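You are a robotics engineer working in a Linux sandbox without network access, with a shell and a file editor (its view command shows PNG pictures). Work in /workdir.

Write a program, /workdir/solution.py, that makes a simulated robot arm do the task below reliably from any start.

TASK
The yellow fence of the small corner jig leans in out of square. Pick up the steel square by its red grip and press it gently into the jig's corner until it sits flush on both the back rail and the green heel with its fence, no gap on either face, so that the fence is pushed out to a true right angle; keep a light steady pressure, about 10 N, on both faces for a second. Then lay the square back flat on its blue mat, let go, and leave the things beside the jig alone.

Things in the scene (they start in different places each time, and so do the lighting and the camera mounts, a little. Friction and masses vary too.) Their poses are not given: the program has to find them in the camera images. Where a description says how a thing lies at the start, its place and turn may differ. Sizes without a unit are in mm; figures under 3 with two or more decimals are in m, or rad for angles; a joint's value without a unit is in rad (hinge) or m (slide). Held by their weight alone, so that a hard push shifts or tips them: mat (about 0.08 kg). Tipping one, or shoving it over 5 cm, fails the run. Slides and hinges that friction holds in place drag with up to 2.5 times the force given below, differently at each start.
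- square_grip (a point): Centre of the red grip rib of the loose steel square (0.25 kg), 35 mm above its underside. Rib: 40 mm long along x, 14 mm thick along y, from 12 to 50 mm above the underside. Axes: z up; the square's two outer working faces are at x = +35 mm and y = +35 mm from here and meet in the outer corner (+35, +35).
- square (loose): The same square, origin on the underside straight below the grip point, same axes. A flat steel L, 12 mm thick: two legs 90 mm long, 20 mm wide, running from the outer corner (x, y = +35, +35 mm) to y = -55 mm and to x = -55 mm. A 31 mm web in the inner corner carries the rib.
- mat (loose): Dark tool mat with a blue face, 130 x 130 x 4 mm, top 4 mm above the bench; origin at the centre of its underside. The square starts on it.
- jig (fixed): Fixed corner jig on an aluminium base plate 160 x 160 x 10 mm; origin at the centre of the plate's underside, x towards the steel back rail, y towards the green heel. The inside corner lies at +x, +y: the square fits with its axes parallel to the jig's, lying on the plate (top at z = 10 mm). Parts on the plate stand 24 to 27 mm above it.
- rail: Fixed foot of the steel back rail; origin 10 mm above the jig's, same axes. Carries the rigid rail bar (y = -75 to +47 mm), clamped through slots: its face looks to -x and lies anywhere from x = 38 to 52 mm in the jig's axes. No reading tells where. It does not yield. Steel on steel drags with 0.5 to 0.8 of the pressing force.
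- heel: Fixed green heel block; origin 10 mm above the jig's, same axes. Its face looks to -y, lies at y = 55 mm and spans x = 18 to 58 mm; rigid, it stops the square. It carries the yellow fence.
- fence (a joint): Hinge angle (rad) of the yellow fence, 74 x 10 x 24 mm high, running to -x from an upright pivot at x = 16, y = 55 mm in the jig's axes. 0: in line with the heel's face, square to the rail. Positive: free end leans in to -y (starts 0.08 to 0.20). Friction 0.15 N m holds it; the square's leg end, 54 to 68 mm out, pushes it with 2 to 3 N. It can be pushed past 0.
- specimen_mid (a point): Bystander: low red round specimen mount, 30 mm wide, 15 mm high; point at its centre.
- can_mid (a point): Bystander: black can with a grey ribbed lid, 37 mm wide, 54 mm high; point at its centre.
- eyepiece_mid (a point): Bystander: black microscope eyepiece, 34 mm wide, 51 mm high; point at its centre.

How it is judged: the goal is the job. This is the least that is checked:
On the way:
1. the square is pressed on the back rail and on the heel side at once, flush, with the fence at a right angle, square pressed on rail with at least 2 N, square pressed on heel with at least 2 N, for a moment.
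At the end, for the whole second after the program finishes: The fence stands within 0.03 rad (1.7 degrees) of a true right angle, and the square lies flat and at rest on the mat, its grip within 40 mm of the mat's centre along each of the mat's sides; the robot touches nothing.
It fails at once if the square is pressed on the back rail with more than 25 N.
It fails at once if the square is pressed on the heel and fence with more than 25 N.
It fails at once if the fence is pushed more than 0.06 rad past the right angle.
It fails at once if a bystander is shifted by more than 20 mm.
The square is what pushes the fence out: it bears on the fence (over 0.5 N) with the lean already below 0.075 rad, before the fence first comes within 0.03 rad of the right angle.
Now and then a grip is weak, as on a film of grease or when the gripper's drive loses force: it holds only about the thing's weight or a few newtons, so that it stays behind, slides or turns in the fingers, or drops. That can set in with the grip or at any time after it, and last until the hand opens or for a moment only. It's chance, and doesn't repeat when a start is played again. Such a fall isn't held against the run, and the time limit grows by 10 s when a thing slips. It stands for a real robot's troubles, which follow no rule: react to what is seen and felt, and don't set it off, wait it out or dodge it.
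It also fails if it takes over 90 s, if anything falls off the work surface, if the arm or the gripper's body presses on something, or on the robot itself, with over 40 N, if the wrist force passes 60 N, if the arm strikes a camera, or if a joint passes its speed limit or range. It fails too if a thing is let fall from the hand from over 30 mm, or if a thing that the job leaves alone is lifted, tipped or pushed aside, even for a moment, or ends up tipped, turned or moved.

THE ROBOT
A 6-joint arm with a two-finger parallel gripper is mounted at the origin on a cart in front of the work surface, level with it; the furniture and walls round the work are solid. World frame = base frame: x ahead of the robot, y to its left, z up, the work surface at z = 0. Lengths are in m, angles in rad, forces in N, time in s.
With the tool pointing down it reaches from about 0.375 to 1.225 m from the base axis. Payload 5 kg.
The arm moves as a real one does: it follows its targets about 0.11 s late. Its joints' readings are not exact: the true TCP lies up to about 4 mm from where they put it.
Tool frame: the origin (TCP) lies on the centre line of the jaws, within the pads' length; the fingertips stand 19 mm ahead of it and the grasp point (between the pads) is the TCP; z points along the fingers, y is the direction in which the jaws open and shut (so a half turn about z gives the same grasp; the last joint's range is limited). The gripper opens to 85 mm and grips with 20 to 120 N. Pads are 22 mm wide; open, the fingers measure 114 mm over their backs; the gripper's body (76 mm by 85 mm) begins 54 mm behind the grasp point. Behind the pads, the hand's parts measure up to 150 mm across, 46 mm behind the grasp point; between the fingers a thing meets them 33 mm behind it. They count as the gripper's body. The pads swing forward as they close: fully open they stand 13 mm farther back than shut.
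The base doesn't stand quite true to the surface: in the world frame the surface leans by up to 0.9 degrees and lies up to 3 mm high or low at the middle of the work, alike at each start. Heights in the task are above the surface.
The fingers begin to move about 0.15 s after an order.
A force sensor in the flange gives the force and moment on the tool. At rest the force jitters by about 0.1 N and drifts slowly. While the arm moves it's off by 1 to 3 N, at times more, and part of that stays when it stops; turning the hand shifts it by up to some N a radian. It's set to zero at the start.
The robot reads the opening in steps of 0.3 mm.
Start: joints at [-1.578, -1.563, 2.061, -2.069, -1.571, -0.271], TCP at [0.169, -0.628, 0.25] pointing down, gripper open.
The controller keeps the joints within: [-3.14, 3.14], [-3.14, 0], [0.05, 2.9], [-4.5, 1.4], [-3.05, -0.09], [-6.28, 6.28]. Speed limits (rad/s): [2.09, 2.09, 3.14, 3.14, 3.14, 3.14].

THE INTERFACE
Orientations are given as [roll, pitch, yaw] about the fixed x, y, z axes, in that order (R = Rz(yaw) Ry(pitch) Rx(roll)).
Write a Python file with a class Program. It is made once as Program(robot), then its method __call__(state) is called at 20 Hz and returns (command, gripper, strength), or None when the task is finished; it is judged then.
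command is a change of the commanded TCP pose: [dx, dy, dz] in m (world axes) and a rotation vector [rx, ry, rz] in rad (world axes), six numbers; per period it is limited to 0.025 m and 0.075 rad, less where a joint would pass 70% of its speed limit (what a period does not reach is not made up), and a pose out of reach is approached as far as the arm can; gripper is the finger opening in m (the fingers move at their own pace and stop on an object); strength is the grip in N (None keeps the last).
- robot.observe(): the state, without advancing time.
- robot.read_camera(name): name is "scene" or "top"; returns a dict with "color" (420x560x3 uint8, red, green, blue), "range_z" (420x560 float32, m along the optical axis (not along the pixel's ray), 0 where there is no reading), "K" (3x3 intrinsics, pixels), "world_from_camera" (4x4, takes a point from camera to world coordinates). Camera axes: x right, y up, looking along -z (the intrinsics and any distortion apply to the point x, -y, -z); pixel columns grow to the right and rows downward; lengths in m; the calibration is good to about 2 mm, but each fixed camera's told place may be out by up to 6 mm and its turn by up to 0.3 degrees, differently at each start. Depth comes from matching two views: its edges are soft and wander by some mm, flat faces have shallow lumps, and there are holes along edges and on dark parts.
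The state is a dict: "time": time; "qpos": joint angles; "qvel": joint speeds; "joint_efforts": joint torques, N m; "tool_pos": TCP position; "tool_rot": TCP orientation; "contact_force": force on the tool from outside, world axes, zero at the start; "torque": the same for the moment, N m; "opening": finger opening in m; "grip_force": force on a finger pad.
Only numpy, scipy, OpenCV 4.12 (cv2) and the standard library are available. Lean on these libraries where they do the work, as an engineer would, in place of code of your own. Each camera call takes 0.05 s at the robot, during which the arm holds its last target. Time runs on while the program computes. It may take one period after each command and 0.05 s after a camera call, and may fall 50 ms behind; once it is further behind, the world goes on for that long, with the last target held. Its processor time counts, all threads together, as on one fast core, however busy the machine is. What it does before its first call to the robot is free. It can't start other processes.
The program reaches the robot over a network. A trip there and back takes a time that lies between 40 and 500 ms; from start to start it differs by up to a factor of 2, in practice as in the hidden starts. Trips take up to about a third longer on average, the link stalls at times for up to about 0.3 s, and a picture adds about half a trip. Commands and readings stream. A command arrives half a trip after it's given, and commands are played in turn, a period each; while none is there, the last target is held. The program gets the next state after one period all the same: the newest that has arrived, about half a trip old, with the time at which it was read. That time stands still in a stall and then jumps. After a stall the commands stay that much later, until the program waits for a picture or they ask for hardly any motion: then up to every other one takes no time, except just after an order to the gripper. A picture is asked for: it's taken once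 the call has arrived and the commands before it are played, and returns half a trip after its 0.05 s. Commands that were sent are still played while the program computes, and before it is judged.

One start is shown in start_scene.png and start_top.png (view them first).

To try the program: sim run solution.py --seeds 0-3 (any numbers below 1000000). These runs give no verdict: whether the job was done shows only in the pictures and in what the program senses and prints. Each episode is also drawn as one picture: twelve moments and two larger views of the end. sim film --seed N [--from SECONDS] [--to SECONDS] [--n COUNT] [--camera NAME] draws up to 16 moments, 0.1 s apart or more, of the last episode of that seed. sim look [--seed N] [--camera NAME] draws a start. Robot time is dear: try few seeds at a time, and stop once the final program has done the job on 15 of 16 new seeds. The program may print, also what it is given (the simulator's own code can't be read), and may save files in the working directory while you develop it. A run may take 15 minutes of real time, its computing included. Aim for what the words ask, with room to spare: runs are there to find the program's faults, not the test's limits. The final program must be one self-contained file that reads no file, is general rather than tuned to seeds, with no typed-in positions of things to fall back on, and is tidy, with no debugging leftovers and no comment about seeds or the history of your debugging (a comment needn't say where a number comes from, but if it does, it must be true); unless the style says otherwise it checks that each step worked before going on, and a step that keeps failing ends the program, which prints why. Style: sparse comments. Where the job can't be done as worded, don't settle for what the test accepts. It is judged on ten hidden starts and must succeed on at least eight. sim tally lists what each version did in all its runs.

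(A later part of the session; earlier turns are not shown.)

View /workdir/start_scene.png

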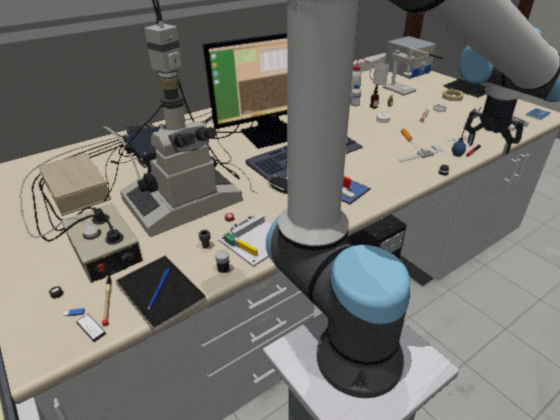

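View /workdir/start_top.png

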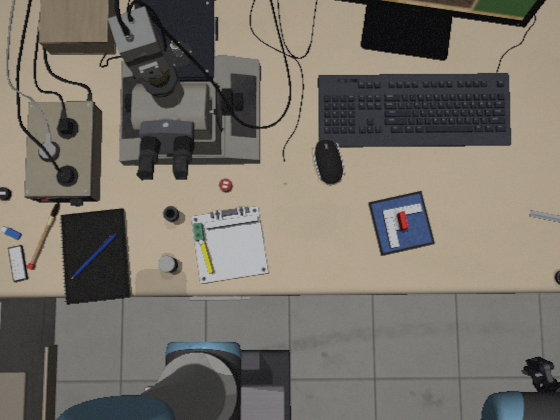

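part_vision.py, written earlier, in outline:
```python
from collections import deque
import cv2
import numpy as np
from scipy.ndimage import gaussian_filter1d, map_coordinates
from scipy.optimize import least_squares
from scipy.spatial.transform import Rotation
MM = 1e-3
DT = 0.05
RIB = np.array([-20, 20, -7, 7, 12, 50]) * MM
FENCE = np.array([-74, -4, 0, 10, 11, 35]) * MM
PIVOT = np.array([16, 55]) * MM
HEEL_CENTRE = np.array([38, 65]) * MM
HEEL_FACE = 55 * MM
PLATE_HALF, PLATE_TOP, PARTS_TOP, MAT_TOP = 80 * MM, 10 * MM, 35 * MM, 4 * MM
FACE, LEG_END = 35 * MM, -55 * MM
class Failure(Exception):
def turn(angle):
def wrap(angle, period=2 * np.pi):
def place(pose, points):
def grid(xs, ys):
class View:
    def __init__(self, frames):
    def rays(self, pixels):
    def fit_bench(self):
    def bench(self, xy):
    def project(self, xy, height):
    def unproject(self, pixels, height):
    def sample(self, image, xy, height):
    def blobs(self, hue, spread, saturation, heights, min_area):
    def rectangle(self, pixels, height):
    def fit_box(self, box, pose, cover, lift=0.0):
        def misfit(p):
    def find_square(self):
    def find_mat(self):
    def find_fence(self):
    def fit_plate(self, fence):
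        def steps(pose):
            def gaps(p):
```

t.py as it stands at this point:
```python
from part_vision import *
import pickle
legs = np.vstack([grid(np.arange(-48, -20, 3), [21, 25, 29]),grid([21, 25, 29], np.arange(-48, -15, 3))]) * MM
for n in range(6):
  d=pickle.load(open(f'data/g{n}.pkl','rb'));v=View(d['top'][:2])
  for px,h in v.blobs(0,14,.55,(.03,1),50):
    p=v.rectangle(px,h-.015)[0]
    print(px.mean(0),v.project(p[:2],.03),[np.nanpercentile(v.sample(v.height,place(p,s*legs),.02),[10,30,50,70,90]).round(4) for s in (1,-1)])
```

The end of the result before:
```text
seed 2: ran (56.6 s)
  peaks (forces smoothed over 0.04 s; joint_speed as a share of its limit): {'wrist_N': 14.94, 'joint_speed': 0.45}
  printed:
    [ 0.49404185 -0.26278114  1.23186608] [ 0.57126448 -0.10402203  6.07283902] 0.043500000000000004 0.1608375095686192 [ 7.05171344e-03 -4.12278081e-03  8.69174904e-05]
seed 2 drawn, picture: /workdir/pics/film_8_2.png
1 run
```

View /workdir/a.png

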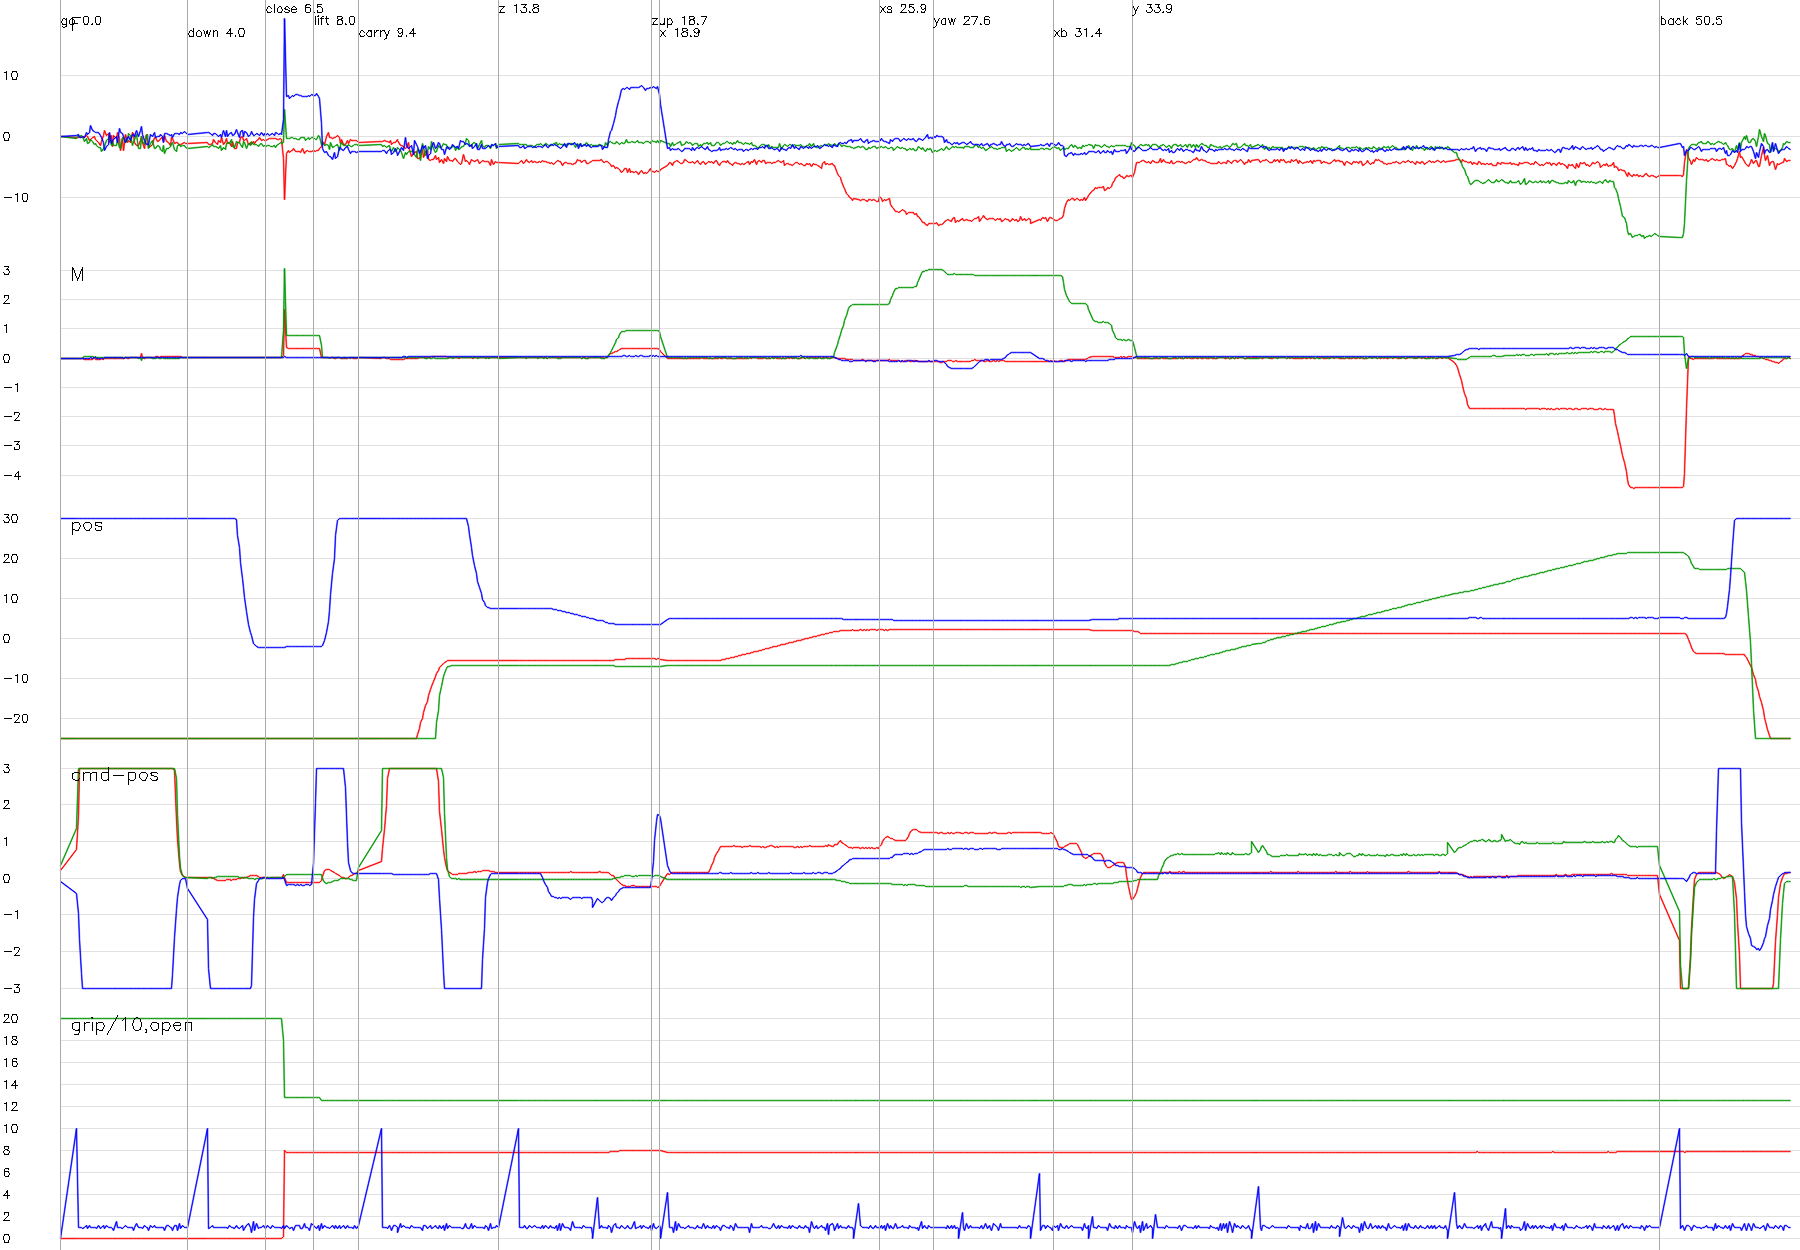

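```bash
cd /workdir; cat > pr.py <<'E'
import numpy as np,pickle,sys
from scipy.spatial.transform import Rotation
np.set_printoptions(precision=3,suppress=True,linewidth=200,formatter={'float':'{:7.3f}'.format})
d=pickle.load(open(sys.argv[1],'rb'));log,jig=d[:2]
A=Rotation.from_euler('z',jig[2]).as_matrix();o=np.r_[jig[:2],0]
t0,t1,k=float(sys.argv[2]),float(sys.argv[3]),int(sys.argv[4])
L=[l for l in log if t0<=l['time']<=t1]
for i in range(0,len(L)-k+1,k):
    l=L[i+k//2];m=lambda n:np.mean([x[n] for x in L[i:i+k]],0)
    print('%.2f %-6s'%(l['time'],l['tag']),'c',((l['p']-o)@A*1e3),'p',((m('tool_pos')-o)@A*1e3),'F',(m('contact_force')@A),'M',m('torque')@A,'%.4f %.4f %.1f %.0f'%(l['yaw'],l['tool_rot'][2],l['opening']*1e3,l['grip_force']))
E
python3 pr.py data/e5712.pkl 5 35 6;python3 pr.py data/e5712.pkl 43 56 6; python3 pr.py data/e5712.pkl 6.5 7.5 1;  python3 pr.py data/e5712.pkl 23.7 24.9 1
```

```bash
cd /workdir; cat > t.py <<'E'
from part_vision import *
import pickle
log,jig,pics=pickle.load(open('data/e5712.pkl','rb'))
cv2.imwrite('b.png',np.vstack([np.hstack([cv2.resize(pics[i][1]['color'][100:330,150:450,::-1],None,fx=2,fy=2) for i in r]) for r in ((0,1,2),(3,4,4))]))
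v=View([pics[-1][1]]);f=v.find_fence();print(f and wrap(f[0][2]-jig[2]))
E
python3 t.py
```

View /workdir/b.png

```text
5.16 down   c [-42.372 -171.384  85.012] p [-42.308 -171.428 107.173] F [ -0.753  -1.817   0.325] M [  0.016   0.028   0.025] -1.9097 -1.9097 50.0 0
5.46 down   c [-42.372 -171.384  62.780] p [-42.325 -171.420  89.083] F [ -1.449  -1.173   0.407] M [  0.015   0.028   0.023] -1.9097 -1.9097 50.0 0
5.76 down   c [-42.372 -171.384  48.783] p [-42.366 -171.398  67.492] F [ -0.636  -1.210   0.487] M [  0.020   0.031   0.024] -1.9097 -1.9097 50.0 0
6.03 down   c [-42.372 -171.384  47.654] p [-42.428 -171.366  51.525] F [ -1.011  -1.385   0.337] M [  0.017   0.029   0.023] -1.9097 -1.9098 50.0 0
6.35 down   c [-42.372 -171.384  47.654] p [-42.401 -171.377  47.690] F [ -0.545  -1.497   0.363] M [  0.016   0.028   0.021] -1.9097 -1.9098 50.0 0
6.65 close  c [-42.372 -171.384  47.654] p [-42.376 -171.386  47.659] F [ -0.456  -1.580   0.248] M [  0.015   0.030   0.026] -1.9097 -1.9097 50.0 0
6.96 close  c [-42.372 -171.384  47.654] p [-42.389 -171.386  47.654] F [ -1.020  -1.336   0.810] M [  0.027   0.180   0.021] -1.9097 -1.9097 32.9 0
7.25 close  c [-42.372 -171.384  47.654] p [-42.278 -171.467  47.818] F [ -3.820   0.439   8.718] M [  0.561   1.161   0.021] -1.9097 -1.9097 12.8 78
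7.56 close  c [-42.372 -171.384  47.654] p [-42.256 -171.478  47.843] F [ -2.384  -0.364   6.739] M [  0.334   0.773   0.017] -1.9097 -1.9097 12.8 78
7.85 close  c [-42.372 -171.384  47.654] p [-42.256 -171.480  47.842] F [ -2.482  -0.353   6.624] M [  0.333   0.772   0.018] -1.9097 -1.9097 12.8 78
8.16 lift   c [-42.372 -171.384  55.779] p [-42.262 -171.478  47.852] F [ -2.201  -0.420   5.906] M [  0.283   0.719   0.019] -1.9097 -1.9097 12.8 78
8.46 lift   c [-42.372 -171.384  83.201] p [-42.569 -171.278  53.483] F [ -0.348  -1.430  -2.848] M [  0.011   0.017   0.026] -1.9097 -1.9098 12.5 78
8.75 lift   c [-42.372 -171.384  99.654] p [-42.477 -171.322  77.310] F [ -0.336  -1.748  -2.874] M [  0.006   0.015   0.025] -1.9097 -1.9097 12.5 78
9.06 lift   c [-42.372 -171.384  99.654] p [-42.384 -171.369  96.966] F [ -0.926  -1.478  -2.147] M [  0.004   0.011   0.026] -1.9097 -1.9097 12.5 78
9.35 lift   c [-42.372 -171.384  99.654] p [-42.488 -171.311  99.520] F [ -0.759  -1.493  -2.560] M [  0.006   0.015   0.027] -1.9097 -1.9097 12.5 78
10.33 carry  c [-39.778 -159.818  99.645] p [-42.428 -170.984  99.518] F [ -0.830  -1.709  -2.411] M [ -0.011   0.018   0.029] -2.0112 -1.9106 12.5 78
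10.64 carry  c [-33.252 -130.727  99.621] p [-40.548 -162.735  99.517] F [ -1.012  -2.156  -2.680] M [ -0.046   0.028   0.032] -2.2664 -1.9979 12.5 78
10.94 carry  c [-24.683 -92.523  99.590] p [-34.635 -136.479  99.493] F [ -1.673  -2.849  -1.598] M [ -0.018   0.022   0.044] -2.6016 -2.2393 12.5 78
11.24 carry  c [-15.957 -53.619  99.558] p [-26.342 -99.545  99.461] F [ -3.119  -2.626  -1.863] M [  0.004   0.016   0.053] -2.9429 -2.5680 12.5 78
11.54 carry  c [ -8.960 -22.425  99.532] p [-17.830 -61.546  99.430] F [ -2.966  -2.429  -2.374] M [  0.029   0.012   0.060] -3.2166 -2.9099 12.5 78
11.84 carry  c [ -5.579  -7.354  99.520] p [-10.425 -28.369  99.398] F [ -3.675  -1.972  -1.758] M [  0.052   0.004   0.059] -3.3488 3.0917 12.5 78
12.12 carry  c [ -5.500  -7.000  95.457] p [ -6.330  -9.965  99.352] F [ -3.979  -1.617  -1.969] M [  0.064   0.003   0.060] -3.3519 2.9478 12.5 78
12.44 carry  c [ -5.500  -7.000  83.327] p [ -5.615  -6.987  96.255] F [ -3.945  -1.839  -1.772] M [  0.016   0.013   0.060] -3.3519 2.9314 12.5 78
12.72 carry  c [ -5.500  -7.000  69.133] p [ -5.620  -6.968  85.717] F [ -4.084  -1.481  -1.184] M [  0.013   0.014   0.064] -3.3519 2.9313 12.5 78
13.03 carry  c [ -5.500  -7.000  59.068] p [ -5.651  -6.962  71.880] F [ -4.131  -1.238  -1.532] M [  0.013   0.013   0.062] -3.3519 2.9313 12.5 78
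13.34 carry  c [ -5.500  -7.000  57.519] p [ -5.692  -6.958  60.738] F [ -4.091  -1.487  -1.971] M [  0.016   0.010   0.063] -3.3519 2.9312 12.5 78
13.63 carry  c [ -5.500  -7.000  57.519] p [ -5.679  -6.956  57.462] F [ -4.307  -1.550  -1.544] M [  0.014   0.012   0.065] -3.3519 2.9312 12.5 78
14.52 z      c [ -5.500  -7.000  57.519] p [ -5.658  -6.960  57.390] F [ -4.287  -1.439  -1.677] M [  0.014   0.010   0.064] -3.3519 2.9313 12.5 78
14.82 z      c [ -5.500  -7.000  57.519] p [ -5.652  -6.961  57.395] F [ -4.170  -1.504  -1.774] M [  0.014   0.012   0.064] -3.3519 2.9312 12.5 78
15.12 z      c [ -5.500  -7.000  57.519] p [ -5.653  -6.963  57.394] F [ -4.222  -1.474  -1.744] M [  0.013   0.010   0.063] -3.3519 2.9312 12.5 78
15.42 z      c [ -5.496  -7.001  57.019] p [ -5.651  -6.963  57.376] F [ -4.315  -1.440  -1.565] M [  0.012   0.009   0.064] -3.3519 2.9312 12.5 78
15.71 z      c [ -5.491  -7.003  56.419] p [ -5.647  -6.963  57.007] F [ -4.222  -1.247  -1.659] M [  0.013   0.007   0.065] -3.3519 2.9312 12.5 78
16.02 z      c [ -5.487  -7.004  55.819] p [ -5.646  -6.966  56.414] F [ -4.503  -1.358  -1.411] M [  0.015   0.012   0.067] -3.3519 2.9313 12.5 78
16.32 z      c [ -5.482  -7.006  55.220] p [ -5.642  -6.966  55.804] F [ -4.227  -1.376  -1.418] M [  0.011   0.012   0.064] -3.3519 2.9312 12.5 78
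16.62 z      c [ -5.478  -7.007  54.620] p [ -5.637  -6.969  55.204] F [ -4.254  -1.415  -1.545] M [  0.011   0.007   0.062] -3.3519 2.9312 12.5 78
16.79 z      c [ -5.473  -7.009  54.020] p [ -5.631  -6.966  54.704] F [ -4.013  -1.483  -1.686] M [  0.015   0.009   0.060] -3.3519 2.9313 12.5 78
17.23 z      c [ -5.468  -7.010  53.420] p [ -5.622  -6.971  54.068] F [ -4.155  -1.413  -1.608] M [  0.025   0.021   0.062] -3.3519 2.9313 12.5 78
17.52 z      c [ -5.465  -7.012  53.020] p [ -5.481  -6.999  53.533] F [ -5.020  -1.073   2.907] M [  0.212   0.463   0.062] -3.3519 2.9313 12.5 79
17.82 z      c [ -5.465  -7.012  53.020] p [ -5.273  -7.060  53.299] F [ -5.594  -1.077   7.576] M [  0.324   0.907   0.076] -3.3519 2.9313 12.5 79
18.12 z      c [ -5.465  -7.012  53.020] p [ -5.243  -7.067  53.284] F [ -5.782  -0.922   7.972] M [  0.337   0.948   0.075] -3.3519 2.9313 12.5 79
18.43 z      c [ -5.465  -7.012  53.020] p [ -5.241  -7.072  53.287] F [ -5.992  -0.951   7.977] M [  0.341   0.949   0.075] -3.3519 2.9313 12.5 79
18.73 zup    c [ -5.471  -7.010  53.724] p [ -5.245  -7.067  53.286] F [ -5.705  -0.888   8.007] M [  0.341   0.950   0.074] -3.3519 2.9313 12.5 79
18.97 x      c [ -5.481  -7.006  55.020] p [ -5.280  -7.061  53.372] F [ -5.523  -0.736   5.969] M [  0.271   0.804   0.074] -3.3519 2.9313 12.5 79
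19.32 x      c [ -5.481  -7.006  55.020] p [ -5.615  -6.970  54.840] F [ -4.434  -1.336  -2.070] M [  0.002   0.009   0.063] -3.3519 2.9313 12.5 78
19.62 x      c [ -5.481  -7.006  55.020] p [ -5.636  -6.966  54.894] F [ -4.188  -1.227  -2.227] M [  0.002   0.011   0.064] -3.3519 2.9313 12.5 78
19.93 x      c [ -5.481  -7.006  55.020] p [ -5.636  -6.966  54.894] F [ -4.276  -1.131  -2.083] M [  0.000   0.010   0.064] -3.3519 2.9313 12.5 78
20.22 x      c [ -5.481  -7.006  55.020] p [ -5.638  -6.966  54.890] F [ -4.268  -1.355  -1.934] M [  0.004   0.013   0.063] -3.3519 2.9313 12.5 78
20.52 x      c [ -5.381  -7.006  55.020] p [ -5.635  -6.968  54.894] F [ -4.330  -1.264  -2.202] M [  0.002   0.008   0.064] -3.3519 2.9313 12.5 78
20.82 x      c [ -4.781  -7.006  55.025] p [ -5.577  -6.966  54.891] F [ -4.361  -1.239  -2.223] M [  0.002   0.012   0.064] -3.3519 2.9313 12.5 78
21.12 x      c [ -4.181  -7.006  55.030] p [ -5.081  -6.966  54.896] F [ -4.379  -1.053  -2.029] M [  0.001   0.010   0.064] -3.3519 2.9312 12.5 78
21.43 x      c [ -3.581  -7.006  55.034] p [ -4.484  -6.968  54.901] F [ -4.484  -1.051  -2.160] M [  0.003   0.009   0.066] -3.3519 2.9313 12.5 78
21.73 x      c [ -2.981  -7.006  55.039] p [ -3.891  -6.969  54.906] F [ -4.416  -1.179  -2.217] M [  0.005   0.010   0.063] -3.3519 2.9313 12.5 78
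22.02 x      c [ -2.381  -7.006  55.044] p [ -3.291  -6.967  54.910] F [ -4.209  -1.602  -2.011] M [  0.007   0.012   0.063] -3.3519 2.9312 12.5 78
22.32 x      c [ -1.781  -7.006  55.048] p [ -2.684  -6.971  54.916] F [ -4.219  -1.572  -1.810] M [  0.005   0.009   0.065] -3.3519 2.9313 12.5 78
22.62 x      c [ -1.181  -7.006  55.053] p [ -2.086  -6.970  54.921] F [ -4.269  -1.703  -2.111] M [  0.007   0.010   0.063] -3.3519 2.9313 12.5 78
22.93 x      c [ -0.581  -7.006  55.058] p [ -1.483  -6.966  54.925] F [ -4.441  -1.600  -2.080] M [  0.007   0.008   0.064] -3.3519 2.9312 12.5 78
23.23 x      c [  0.019  -7.006  55.062] p [ -0.882  -6.966  54.930] F [ -4.556  -1.468  -1.860] M [  0.010   0.008   0.069] -3.3519 2.9312 12.5 78
23.52 x      c [  0.619  -7.006  55.067] p [ -0.281  -6.967  54.933] F [ -4.655  -1.593  -1.794] M [  0.011   0.008   0.073] -3.3519 2.9313 12.5 78
23.82 x      c [  1.219  -7.006  55.071] p [  0.308  -6.966  54.937] F [ -4.693  -1.596  -1.681] M [  0.013   0.005   0.072] -3.3519 2.9313 12.5 78
24.12 x      c [  1.819  -7.006  55.076] p [  0.909  -6.968  54.938] F [ -4.690  -1.490  -1.657] M [  0.013   0.008   0.066] -3.3519 2.9312 12.5 78
24.43 x      c [  2.419  -7.006  55.081] p [  1.477  -6.964  54.935] F [ -4.921  -1.395  -1.585] M [  0.012   0.123   0.050] -3.3519 2.9312 12.5 78
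24.73 x      c [  2.819  -7.006  55.084] p [  1.853  -6.912  54.759] F [ -7.841  -1.490  -1.140] M [ -0.010   1.046  -0.068] -3.3519 2.9312 12.5 78
25.02 x      c [  2.819  -7.006  55.084] p [  1.994  -6.862  54.573] F [-10.202  -1.830  -0.717] M [ -0.053   1.798  -0.094] -3.3519 2.9312 12.5 78
25.32 x      c [  2.819  -7.006  55.084] p [  1.999  -6.856  54.551] F [-10.424  -1.842  -0.742] M [ -0.064   1.844  -0.090] -3.3519 2.9312 12.5 78
25.62 x      c [  2.819  -7.006  55.084] p [  2.003  -6.855  54.555] F [-10.496  -1.899  -0.812] M [ -0.067   1.844  -0.093] -3.3519 2.9312 12.5 78
25.93 xs     c [  2.925  -7.006  55.085] p [  2.003  -6.855  54.553] F [-10.451  -1.864  -0.739] M [ -0.065   1.842  -0.089] -3.3519 2.9312 12.5 78
26.23 xs     c [  3.119  -7.006  55.086] p [  2.027  -6.848  54.532] F [-11.001  -1.951  -0.843] M [ -0.066   2.001  -0.096] -3.3519 2.9312 12.5 78
26.52 xs     c [  3.119  -7.006  55.086] p [  2.095  -6.818  54.440] F [-12.327  -1.882  -0.487] M [ -0.091   2.410  -0.095] -3.3519 2.9312 12.5 78
26.82 xs     c [  3.314  -7.006  55.088] p [  2.096  -6.819  54.431] F [-12.531  -2.138  -0.481] M [ -0.093   2.428  -0.095] -3.3519 2.9312 12.5 78
27.10 xs     c [  3.419  -7.006  55.089] p [  2.136  -6.805  54.396] F [-13.330  -2.094  -0.642] M [ -0.099   2.666  -0.096] -3.3519 2.9312 12.5 78
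27.43 xs     c [  3.419  -7.006  55.089] p [  2.189  -6.783  54.313] F [-14.426  -2.263  -0.204] M [ -0.122   3.007  -0.095] -3.3519 2.9312 12.5 78
27.73 yaw    c [  3.419  -7.006  55.089] p [  2.189  -6.783  54.311] F [-14.463  -2.310  -0.071] M [ -0.127   3.022  -0.096] -3.3475 2.9312 12.5 78
28.02 yaw    c [  3.419  -7.006  55.089] p [  2.193  -6.780  54.306] F [-13.968  -2.002  -0.816] M [ -0.101   2.912  -0.235] -3.3469 2.9344 12.5 78
28.32 yaw    c [  3.419  -7.006  55.089] p [  2.187  -6.781  54.293] F [-13.840  -1.801  -1.222] M [ -0.099   2.877  -0.345] -3.3469 2.9360 12.5 78
28.62 yaw    c [  3.419  -7.006  55.089] p [  2.189  -6.784  54.294] F [-13.736  -1.801  -1.068] M [ -0.099   2.869  -0.349] -3.3502 2.9360 12.5 78
28.93 yaw    c [  3.419  -7.006  55.089] p [  2.194  -6.777  54.298] F [-13.640  -1.692  -1.354] M [ -0.075   2.842  -0.238] -3.3519 2.9341 12.5 78
29.23 yaw    c [  3.419  -7.006  55.089] p [  2.196  -6.769  54.295] F [-13.444  -1.974  -1.381] M [ -0.093   2.831  -0.065] -3.3519 2.9312 12.5 78
29.52 yaw    c [  3.419  -7.006  55.089] p [  2.196  -6.771  54.293] F [-13.596  -1.944  -1.332] M [ -0.096   2.830  -0.055] -3.3537 2.9312 12.5 78
29.82 yaw    c [  3.419  -7.006  55.089] p [  2.195  -6.770  54.295] F [-13.722  -2.033  -1.344] M [ -0.098   2.830   0.019] -3.3569 2.9298 12.5 78
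30.12 yaw    c [  3.419  -7.006  55.089] p [  2.186  -6.764  54.287] F [-13.840  -2.163  -1.438] M [ -0.114   2.836   0.191] -3.3569 2.9264 12.5 78
30.43 yaw    c [  3.419  -7.006  55.089] p [  2.184  -6.761  54.286] F [-13.700  -2.057  -1.377] M [ -0.115   2.839   0.202] -3.3564 2.9263 12.5 78
30.63 yaw    c [  3.419  -7.006  55.089] p [  2.180  -6.758  54.285] F [-14.090  -2.078  -1.554] M [ -0.114   2.835   0.200] -3.3519 2.9263 12.5 78
31.02 yaw    c [  3.419  -7.006  55.089] p [  2.190  -6.766  54.289] F [-13.684  -2.089  -1.465] M [ -0.108   2.832   0.012] -3.3519 2.9295 12.5 78
31.31 yaw    c [  3.419  -7.006  55.089] p [  2.194  -6.772  54.293] F [-13.661  -1.948  -1.339] M [ -0.095   2.830  -0.098] -3.3519 2.9311 12.5 78
31.62 xb     c [  3.019  -7.006  55.085] p [  2.188  -6.778  54.298] F [-13.220  -2.017  -1.742] M [ -0.098   2.706  -0.102] -3.3519 2.9312 12.5 78
31.93 xb     c [  3.019  -7.006  55.085] p [  2.094  -6.818  54.399] F [-10.492  -1.728  -2.950] M [ -0.051   1.952  -0.090] -3.3519 2.9312 12.5 78
32.23 xb     c [  2.760  -7.006  55.083] p [  2.071  -6.813  54.435] F [-10.366  -1.796  -2.886] M [ -0.050   1.866  -0.092] -3.3519 2.9312 12.5 78
32.48 xb     c [  2.619  -7.006  55.082] p [  2.022  -6.824  54.489] F [ -9.628  -1.544  -2.633] M [  0.009   1.604  -0.082] -3.3519 2.9312 12.5 78
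32.83 xb     c [  2.619  -7.006  55.082] p [  1.943  -6.849  54.607] F [ -8.429  -1.578  -2.565] M [  0.065   1.238  -0.063] -3.3519 2.9312 12.5 78
33.12 xb     c [  2.219  -7.006  55.079] p [  1.929  -6.854  54.622] F [ -8.451  -1.642  -2.608] M [  0.059   1.158  -0.059] -3.3519 2.9312 12.5 78
33.42 xb     c [  2.219  -7.006  55.079] p [  1.815  -6.897  54.746] F [ -6.699  -1.558  -2.401] M [  0.039   0.675  -0.021] -3.3519 2.9312 12.5 78
33.73 xb     c [  1.571  -7.006  55.074] p [  1.801  -6.907  54.776] F [ -6.604  -1.496  -2.241] M [  0.044   0.621  -0.016] -3.3519 2.9312 12.5 78
34.02 y      c [  1.219  -7.006  55.071] p [  1.528  -6.942  54.872] F [ -4.955  -1.639  -2.082] M [  0.012   0.178   0.039] -3.3519 2.9313 12.5 78
34.32 y      c [  1.219  -7.006  55.071] p [  1.076  -6.966  54.944] F [ -4.200  -1.543  -2.226] M [  0.005   0.013   0.064] -3.3519 2.9313 12.5 78
34.62 y      c [  1.219  -7.006  55.071] p [  1.064  -6.969  54.943] F [ -4.096  -1.519  -2.052] M [  0.004   0.008   0.065] -3.3519 2.9312 12.5 78
43.17 y      c [  1.219  10.094  55.028] p [  1.065   9.409  54.904] F [ -4.279  -1.952  -1.887] M [  0.011   0.008   0.066] -3.3519 2.9313 12.5 78
43.47 y      c [  1.219  10.694  55.026] p [  1.061  10.010  54.899] F [ -4.159  -1.957  -1.974] M [  0.010   0.008   0.063] -3.3519 2.9312 12.5 78
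43.77 y      c [  1.219  11.294  55.025] p [  1.065  10.578  54.899] F [ -4.169  -1.864  -1.998] M [  0.012   0.012   0.063] -3.3519 2.9312 12.5 78
44.08 y      c [  1.219  11.894  55.023] p [  1.081  11.025  54.910] F [ -3.964  -2.608  -2.206] M [ -0.208  -0.013   0.099] -3.3519 2.9313 12.5 78
44.38 y      c [  1.219  12.494  55.022] p [  1.159  11.540  54.975] F [ -4.166  -5.904  -2.118] M [ -1.258  -0.018   0.256] -3.3519 2.9312 12.5 78
44.67 y      c [  1.219  13.094  55.020] p [  1.187  12.029  55.001] F [ -4.393  -7.481  -2.020] M [ -1.714   0.059   0.323] -3.3519 2.9312 12.5 78
44.98 y      c [  1.219  13.694  55.018] p [  1.182  12.621  54.997] F [ -4.492  -7.548  -2.153] M [ -1.719   0.061   0.324] -3.3519 2.9312 12.5 78
45.27 y      c [  1.219  14.294  55.017] p [  1.177  13.229  54.991] F [ -4.685  -7.397  -2.076] M [ -1.721   0.072   0.327] -3.3519 2.9311 12.5 78
45.49 y      c [  1.219  14.894  55.015] p [  1.175  13.785  54.989] F [ -4.473  -7.382  -2.138] M [ -1.715   0.071   0.326] -3.3519 2.9312 12.5 78
45.88 y      c [  1.219  15.494  55.014] p [  1.169  14.453  54.982] F [ -4.521  -7.568  -2.186] M [ -1.731   0.100   0.333] -3.3519 2.9312 12.5 78
46.15 y      c [  1.219  16.094  55.012] p [  1.159  15.091  54.976] F [ -4.499  -7.534  -2.004] M [ -1.729   0.108   0.333] -3.3519 2.9312 12.5 78
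46.48 y      c [  1.219  16.694  55.011] p [  1.153  15.704  54.968] F [ -4.473  -7.547  -2.150] M [ -1.726   0.116   0.337] -3.3519 2.9312 12.5 78
46.77 y      c [  1.219  17.294  55.009] p [  1.151  16.301  54.966] F [ -4.643  -7.501  -2.318] M [ -1.731   0.138   0.343] -3.3519 2.9312 12.5 78
47.08 y      c [  1.219  17.894  55.008] p [  1.146  16.900  54.963] F [ -4.470  -7.437  -2.321] M [ -1.735   0.143   0.339] -3.3519 2.9312 12.5 78
47.37 y      c [  1.219  18.494  55.006] p [  1.140  17.495  54.956] F [ -4.536  -7.716  -2.199] M [ -1.728   0.162   0.341] -3.3519 2.9312 12.5 78
47.67 y      c [  1.219  19.094  55.005] p [  1.136  18.075  54.953] F [ -4.848  -7.534  -2.014] M [ -1.732   0.172   0.348] -3.3519 2.9312 12.5 78
47.98 y      c [  1.219  19.694  55.003] p [  1.131  18.671  54.947] F [ -4.698  -7.532  -1.882] M [ -1.730   0.183   0.352] -3.3519 2.9312 12.5 78
48.27 y      c [  1.219  20.294  55.002] p [  1.122  19.266  54.939] F [ -4.606  -7.511  -2.030] M [ -1.731   0.199   0.348] -3.3519 2.9312 12.5 78
48.58 y      c [  1.219  20.894  55.000] p [  1.119  19.875  54.936] F [ -4.587  -7.570  -1.909] M [ -1.742   0.216   0.351] -3.3519 2.9312 12.5 78
48.88 y      c [  1.219  21.494  54.999] p [  1.118  20.468  54.938] F [ -4.747  -7.361  -2.106] M [ -1.752   0.221   0.352] -3.3519 2.9312 12.5 78
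49.17 y      c [  1.219  22.094  54.997] p [  1.116  20.973  54.941] F [ -5.121  -9.272  -1.866] M [ -2.346   0.351   0.303] -3.3519 2.9311 12.5 78
49.48 y      c [  1.219  22.194  54.997] p [  1.141  21.258  54.983] F [ -6.104 -14.778  -1.686] M [ -3.940   0.636   0.154] -3.3519 2.9308 12.5 78
49.77 y      c [  1.219  22.194  54.997] p [  1.153  21.342  55.001] F [ -6.467 -16.339  -1.687] M [ -4.430   0.742   0.118] -3.3519 2.9307 12.5 78
50.07 y      c [  1.219  22.194  54.997] p [  1.155  21.340  55.002] F [ -6.472 -16.498  -1.581] M [ -4.430   0.741   0.117] -3.3519 2.9307 12.5 78
50.38 y      c [  1.219  22.194  54.997] p [  1.154  21.339  55.001] F [ -6.554 -16.316  -1.700] M [ -4.429   0.743   0.118] -3.3519 2.9307 12.5 78
51.25 back   c [ -3.780  17.194  54.971] p [  1.089  21.261  55.011] F [ -5.384 -14.624  -1.903] M [ -3.891   0.456   0.122] -3.3519 2.9307 12.5 78
51.54 back   c [ -3.780  17.194  54.971] p [ -2.540  18.532  54.868] F [ -3.974  -1.523  -2.032] M [ -0.004   0.033   0.056] -3.3519 2.9312 12.5 78
51.84 back   c [ -3.780  17.194  54.971] p [ -3.935  17.234  54.841] F [ -3.831  -1.100  -2.093] M [  0.002   0.013   0.057] -3.3519 2.9312 12.5 78
52.15 back   c [ -3.780  17.194  54.971] p [ -3.938  17.225  54.844] F [ -3.860  -1.124  -2.056] M [  0.003   0.012   0.060] -3.3519 2.9313 12.5 78
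52.45 back   c [ -3.897  17.232  69.997] p [ -3.951  17.229  54.886] F [ -3.860  -1.053  -2.209] M [  0.003   0.011   0.058] -3.3519 2.9313 12.5 78
52.73 back   c [ -4.159  17.319 103.805] p [ -4.181  17.276  65.638] F [ -4.855  -1.977  -2.766] M [ -0.002   0.011   0.062] -3.3519 2.9312 12.5 78
53.05 back   c [ -7.160  -4.619 104.385] p [ -4.103  17.108  97.078] F [ -3.538  -1.258  -2.151] M [  0.025   0.006   0.064] -3.3519 2.9313 12.5 78
53.35 back   c [-15.847 -68.316 102.690] p [ -6.466   1.006 104.374] F [ -4.465  -0.540  -1.852] M [  0.140  -0.007   0.062] -3.3519 2.9316 12.5 78
53.64 back   c [-25.368 -138.128 100.832] p [-14.069 -55.432 102.899] F [ -3.786  -0.406  -2.550] M [  0.043   0.001   0.064] -3.3519 2.9314 12.5 78
53.95 back   c [-30.719 -177.365  99.788] p [-23.458 -124.541 101.066] F [ -3.936  -1.006  -2.265] M [ -0.059   0.017   0.063] -3.3519 2.9312 12.5 78
54.24 back   c [-30.854 -178.356  99.761] p [-29.807 -170.316  99.851] F [ -4.591  -2.183  -2.228] M [ -0.128   0.028   0.060] -3.3519 2.9309 12.5 78
6.50 close  c [-42.372 -171.384  47.654] p [-42.375 -171.378  47.658] F [ -0.657  -1.717   0.060] M [  0.013   0.033   0.021] -1.9097 -1.9097 50.0 0
6.56 close  c [-42.372 -171.384  47.654] p [-42.379 -171.391  47.657] F [ -0.461  -1.444   0.382] M [  0.013   0.030   0.029] -1.9097 -1.9097 50.0 0
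6.61 close  c [-42.372 -171.384  47.654] p [-42.371 -171.388  47.662] F [ -0.398  -1.547   0.130] M [  0.014   0.031   0.025] -1.9097 -1.9097 50.0 0
6.65 close  c [-42.372 -171.384  47.654] p [-42.378 -171.388  47.657] F [ -0.435  -1.620   0.287] M [  0.020   0.026   0.022] -1.9097 -1.9097 50.0 0
6.71 close  c [-42.372 -171.384  47.654] p [-42.375 -171.386  47.660] F [ -0.353  -1.602   0.421] M [  0.015   0.031   0.030] -1.9097 -1.9097 50.0 0
6.76 close  c [-42.372 -171.384  47.654] p [-42.375 -171.386  47.660] F [ -0.431  -1.548   0.210] M [  0.014   0.029   0.029] -1.9097 -1.9097 50.0 0
6.81 close  c [-42.372 -171.384  47.654] p [-42.375 -171.386  47.660] F [ -0.386  -1.910   0.554] M [  0.013   0.029   0.030] -1.9097 -1.9097 50.0 0
6.86 close  c [-42.372 -171.384  47.654] p [-42.379 -171.389  47.656] F [ -0.598  -1.331   0.530] M [  0.019   0.029   0.021] -1.9097 -1.9097 47.6 0
6.91 close  c [-42.372 -171.384  47.654] p [-42.376 -171.387  47.659] F [ -0.513  -1.378   0.346] M [  0.008   0.025   0.022] -1.9097 -1.9097 40.5 0
6.96 close  c [-42.372 -171.384  47.654] p [-42.374 -171.388  47.658] F [ -0.348  -1.079   0.440] M [  0.018   0.023   0.022] -1.9097 -1.9097 32.9 0
7.00 close  c [-42.372 -171.384  47.654] p [-42.372 -171.388  47.660] F [ -0.544  -1.223   0.246] M [  0.021   0.027   0.017] -1.9097 -1.9097 26.7 0
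7.06 close  c [-42.372 -171.384  47.654] p [-42.455 -171.376  47.629] F [ -3.732  -1.096   2.742] M [  0.083   0.949   0.017] -1.9097 -1.9097 18.0 1
7.10 close  c [-42.372 -171.384  47.654] p [-42.374 -171.421  47.705] F [-10.432   4.380  19.467] M [  1.656   3.085   0.042] -1.9097 -1.9098 12.8 80
7.16 close  c [-42.372 -171.384  47.654] p [-42.255 -171.478  47.845] F [ -2.825  -0.424   6.615] M [  0.370   0.783   0.015] -1.9097 -1.9097 12.8 78
7.21 close  c [-42.372 -171.384  47.654] p [-42.257 -171.473  47.842] F [ -2.273  -0.430   6.785] M [  0.337   0.773   0.018] -1.9097 -1.9097 12.8 78
7.25 close  c [-42.372 -171.384  47.654] p [-42.258 -171.478  47.842] F [ -2.664  -0.392   6.180] M [  0.330   0.777   0.017] -1.9097 -1.9097 12.8 78
7.30 close  c [-42.372 -171.384  47.654] p [-42.259 -171.474  47.842] F [ -2.318  -0.253   6.546] M [  0.333   0.776   0.019] -1.9097 -1.9097 12.8 78
7.35 close  c [-42.372 -171.384  47.654] p [-42.262 -171.477  47.833] F [ -2.407  -0.247   6.716] M [  0.339   0.775   0.015] -1.9097 -1.9097 12.8 78
7.38 close  c [-42.372 -171.384  47.654] p [-42.260 -171.473  47.839] F [ -2.055  -0.370   6.630] M [  0.333   0.774   0.013] -1.9097 -1.9097 12.8 78
7.44 close  c [-42.372 -171.384  47.654] p [-42.254 -171.479  47.849] F [ -2.469  -0.425   6.813] M [  0.341   0.774   0.013] -1.9097 -1.9097 12.8 78
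7.50 close  c [-42.372 -171.384  47.654] p [-42.256 -171.479  47.842] F [ -2.485  -0.547   6.881] M [  0.334   0.771   0.017] -1.9097 -1.9097 12.8 78
23.73 x      c [  1.019  -7.006  55.070] p [  0.171  -6.967  54.934] F [ -5.048  -1.737  -1.973] M [  0.010   0.008   0.069] -3.3519 2.9312 12.5 78
23.77 x      c [  1.119  -7.006  55.071] p [  0.272  -6.970  54.933] F [ -4.404  -1.250  -1.658] M [  0.016   0.005   0.067] -3.3519 2.9313 12.5 78
23.82 x      c [  1.219  -7.006  55.071] p [  0.355  -6.966  54.940] F [ -4.695  -1.750  -1.642] M [  0.011   0.007   0.074] -3.3519 2.9313 12.5 78
23.88 x      c [  1.319  -7.006  55.072] p [  0.472  -6.966  54.941] F [ -4.692  -1.811  -1.630] M [  0.018   0.005   0.068] -3.3519 2.9313 12.5 78
23.92 x      c [  1.419  -7.006  55.073] p [  0.552  -6.962  54.934] F [ -4.885  -1.858  -1.525] M [  0.012   0.002   0.075] -3.3519 2.9313 12.5 78
23.97 x      c [  1.519  -7.006  55.074] p [  0.653  -6.968  54.937] F [ -4.940  -1.673  -2.054] M [  0.013   0.009   0.066] -3.3519 2.9313 12.5 78
24.02 x      c [  1.619  -7.006  55.075] p [  0.767  -6.967  54.939] F [ -5.268  -1.543  -1.840] M [  0.007   0.006   0.067] -3.3519 2.9313 12.5 78
24.07 x      c [  1.719  -7.006  55.075] p [  0.871  -6.967  54.939] F [ -4.546  -1.622  -1.668] M [  0.010   0.007   0.072] -3.3519 2.9312 12.5 78
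24.12 x      c [  1.819  -7.006  55.076] p [  0.963  -6.973  54.935] F [ -4.146  -1.272  -1.391] M [  0.012   0.007   0.065] -3.3519 2.9312 12.5 78
24.16 x      c [  1.919  -7.006  55.077] p [  1.039  -6.963  54.940] F [ -4.709  -1.283  -1.489] M [  0.020   0.010   0.063] -3.3519 2.9312 12.5 78
24.23 x      c [  2.019  -7.006  55.078] p [  1.161  -6.968  54.940] F [ -4.528  -1.548  -1.502] M [  0.015   0.008   0.064] -3.3519 2.9312 12.5 78
24.24 x      c [  2.119  -7.006  55.078] p [  1.216  -6.970  54.958] F [ -4.588  -1.236  -1.626] M [  0.013   0.006   0.070] -3.3519 2.9312 12.5 78
24.30 x      c [  2.219  -7.006  55.079] p [  1.323  -6.969  54.945] F [ -4.674  -1.289  -1.586] M [  0.006   0.006   0.071] -3.3519 2.9312 12.5 78
24.37 x      c [  2.319  -7.006  55.080] p [  1.457  -6.966  54.949] F [ -4.430  -1.481  -1.854] M [  0.015   0.011   0.072] -3.3519 2.9313 12.5 78
24.43 x      c [  2.419  -7.006  55.081] p [  1.562  -6.968  54.943] F [ -4.855  -1.475  -1.410] M [  0.022   0.041   0.061] -3.3519 2.9312 12.5 78
24.46 x      c [  2.519  -7.006  55.082] p [  1.607  -6.962  54.931] F [ -4.836  -1.245  -1.436] M [  0.010   0.202   0.035] -3.3519 2.9313 12.5 78
24.52 x      c [  2.619  -7.006  55.082] p [  1.700  -6.949  54.884] F [ -6.140  -1.647  -1.601] M [  0.008   0.470  -0.012] -3.3519 2.9312 12.5 78
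24.57 x      c [  2.719  -7.006  55.083] p [  1.748  -6.937  54.850] F [ -6.482  -1.222  -1.269] M [  0.007   0.616  -0.029] -3.3519 2.9312 12.5 78
24.62 x      c [  2.819  -7.006  55.084] p [  1.800  -6.930  54.813] F [ -6.859  -1.377  -1.065] M [ -0.000   0.803  -0.060] -3.3519 2.9312 12.5 78
24.68 x      c [  2.819  -7.006  55.084] p [  1.849  -6.918  54.779] F [ -7.479  -1.758  -1.153] M [  0.002   0.955  -0.066] -3.3519 2.9312 12.5 78
24.73 x      c [  2.819  -7.006  55.084] p [  1.872  -6.905  54.738] F [ -8.195  -1.509  -1.194] M [ -0.007   1.130  -0.078] -3.3519 2.9312 12.5 78
24.77 x      c [  2.819  -7.006  55.084] p [  1.910  -6.897  54.706] F [ -8.610  -1.450  -0.992] M [ -0.025   1.306  -0.087] -3.3519 2.9312 12.5 78
24.82 x      c [  2.819  -7.006  55.084] p [  1.939  -6.885  54.666] F [ -9.421  -1.625  -1.164] M [ -0.034   1.466  -0.088] -3.3519 2.9312 12.5 78
24.88 x      c [  2.819  -7.006  55.084] p [  1.977  -6.881  54.623] F [ -9.742  -1.734  -0.650] M [ -0.041   1.685  -0.092] -3.3519 2.9312 12.5 78
```

```text
0.0033393277258451093
```

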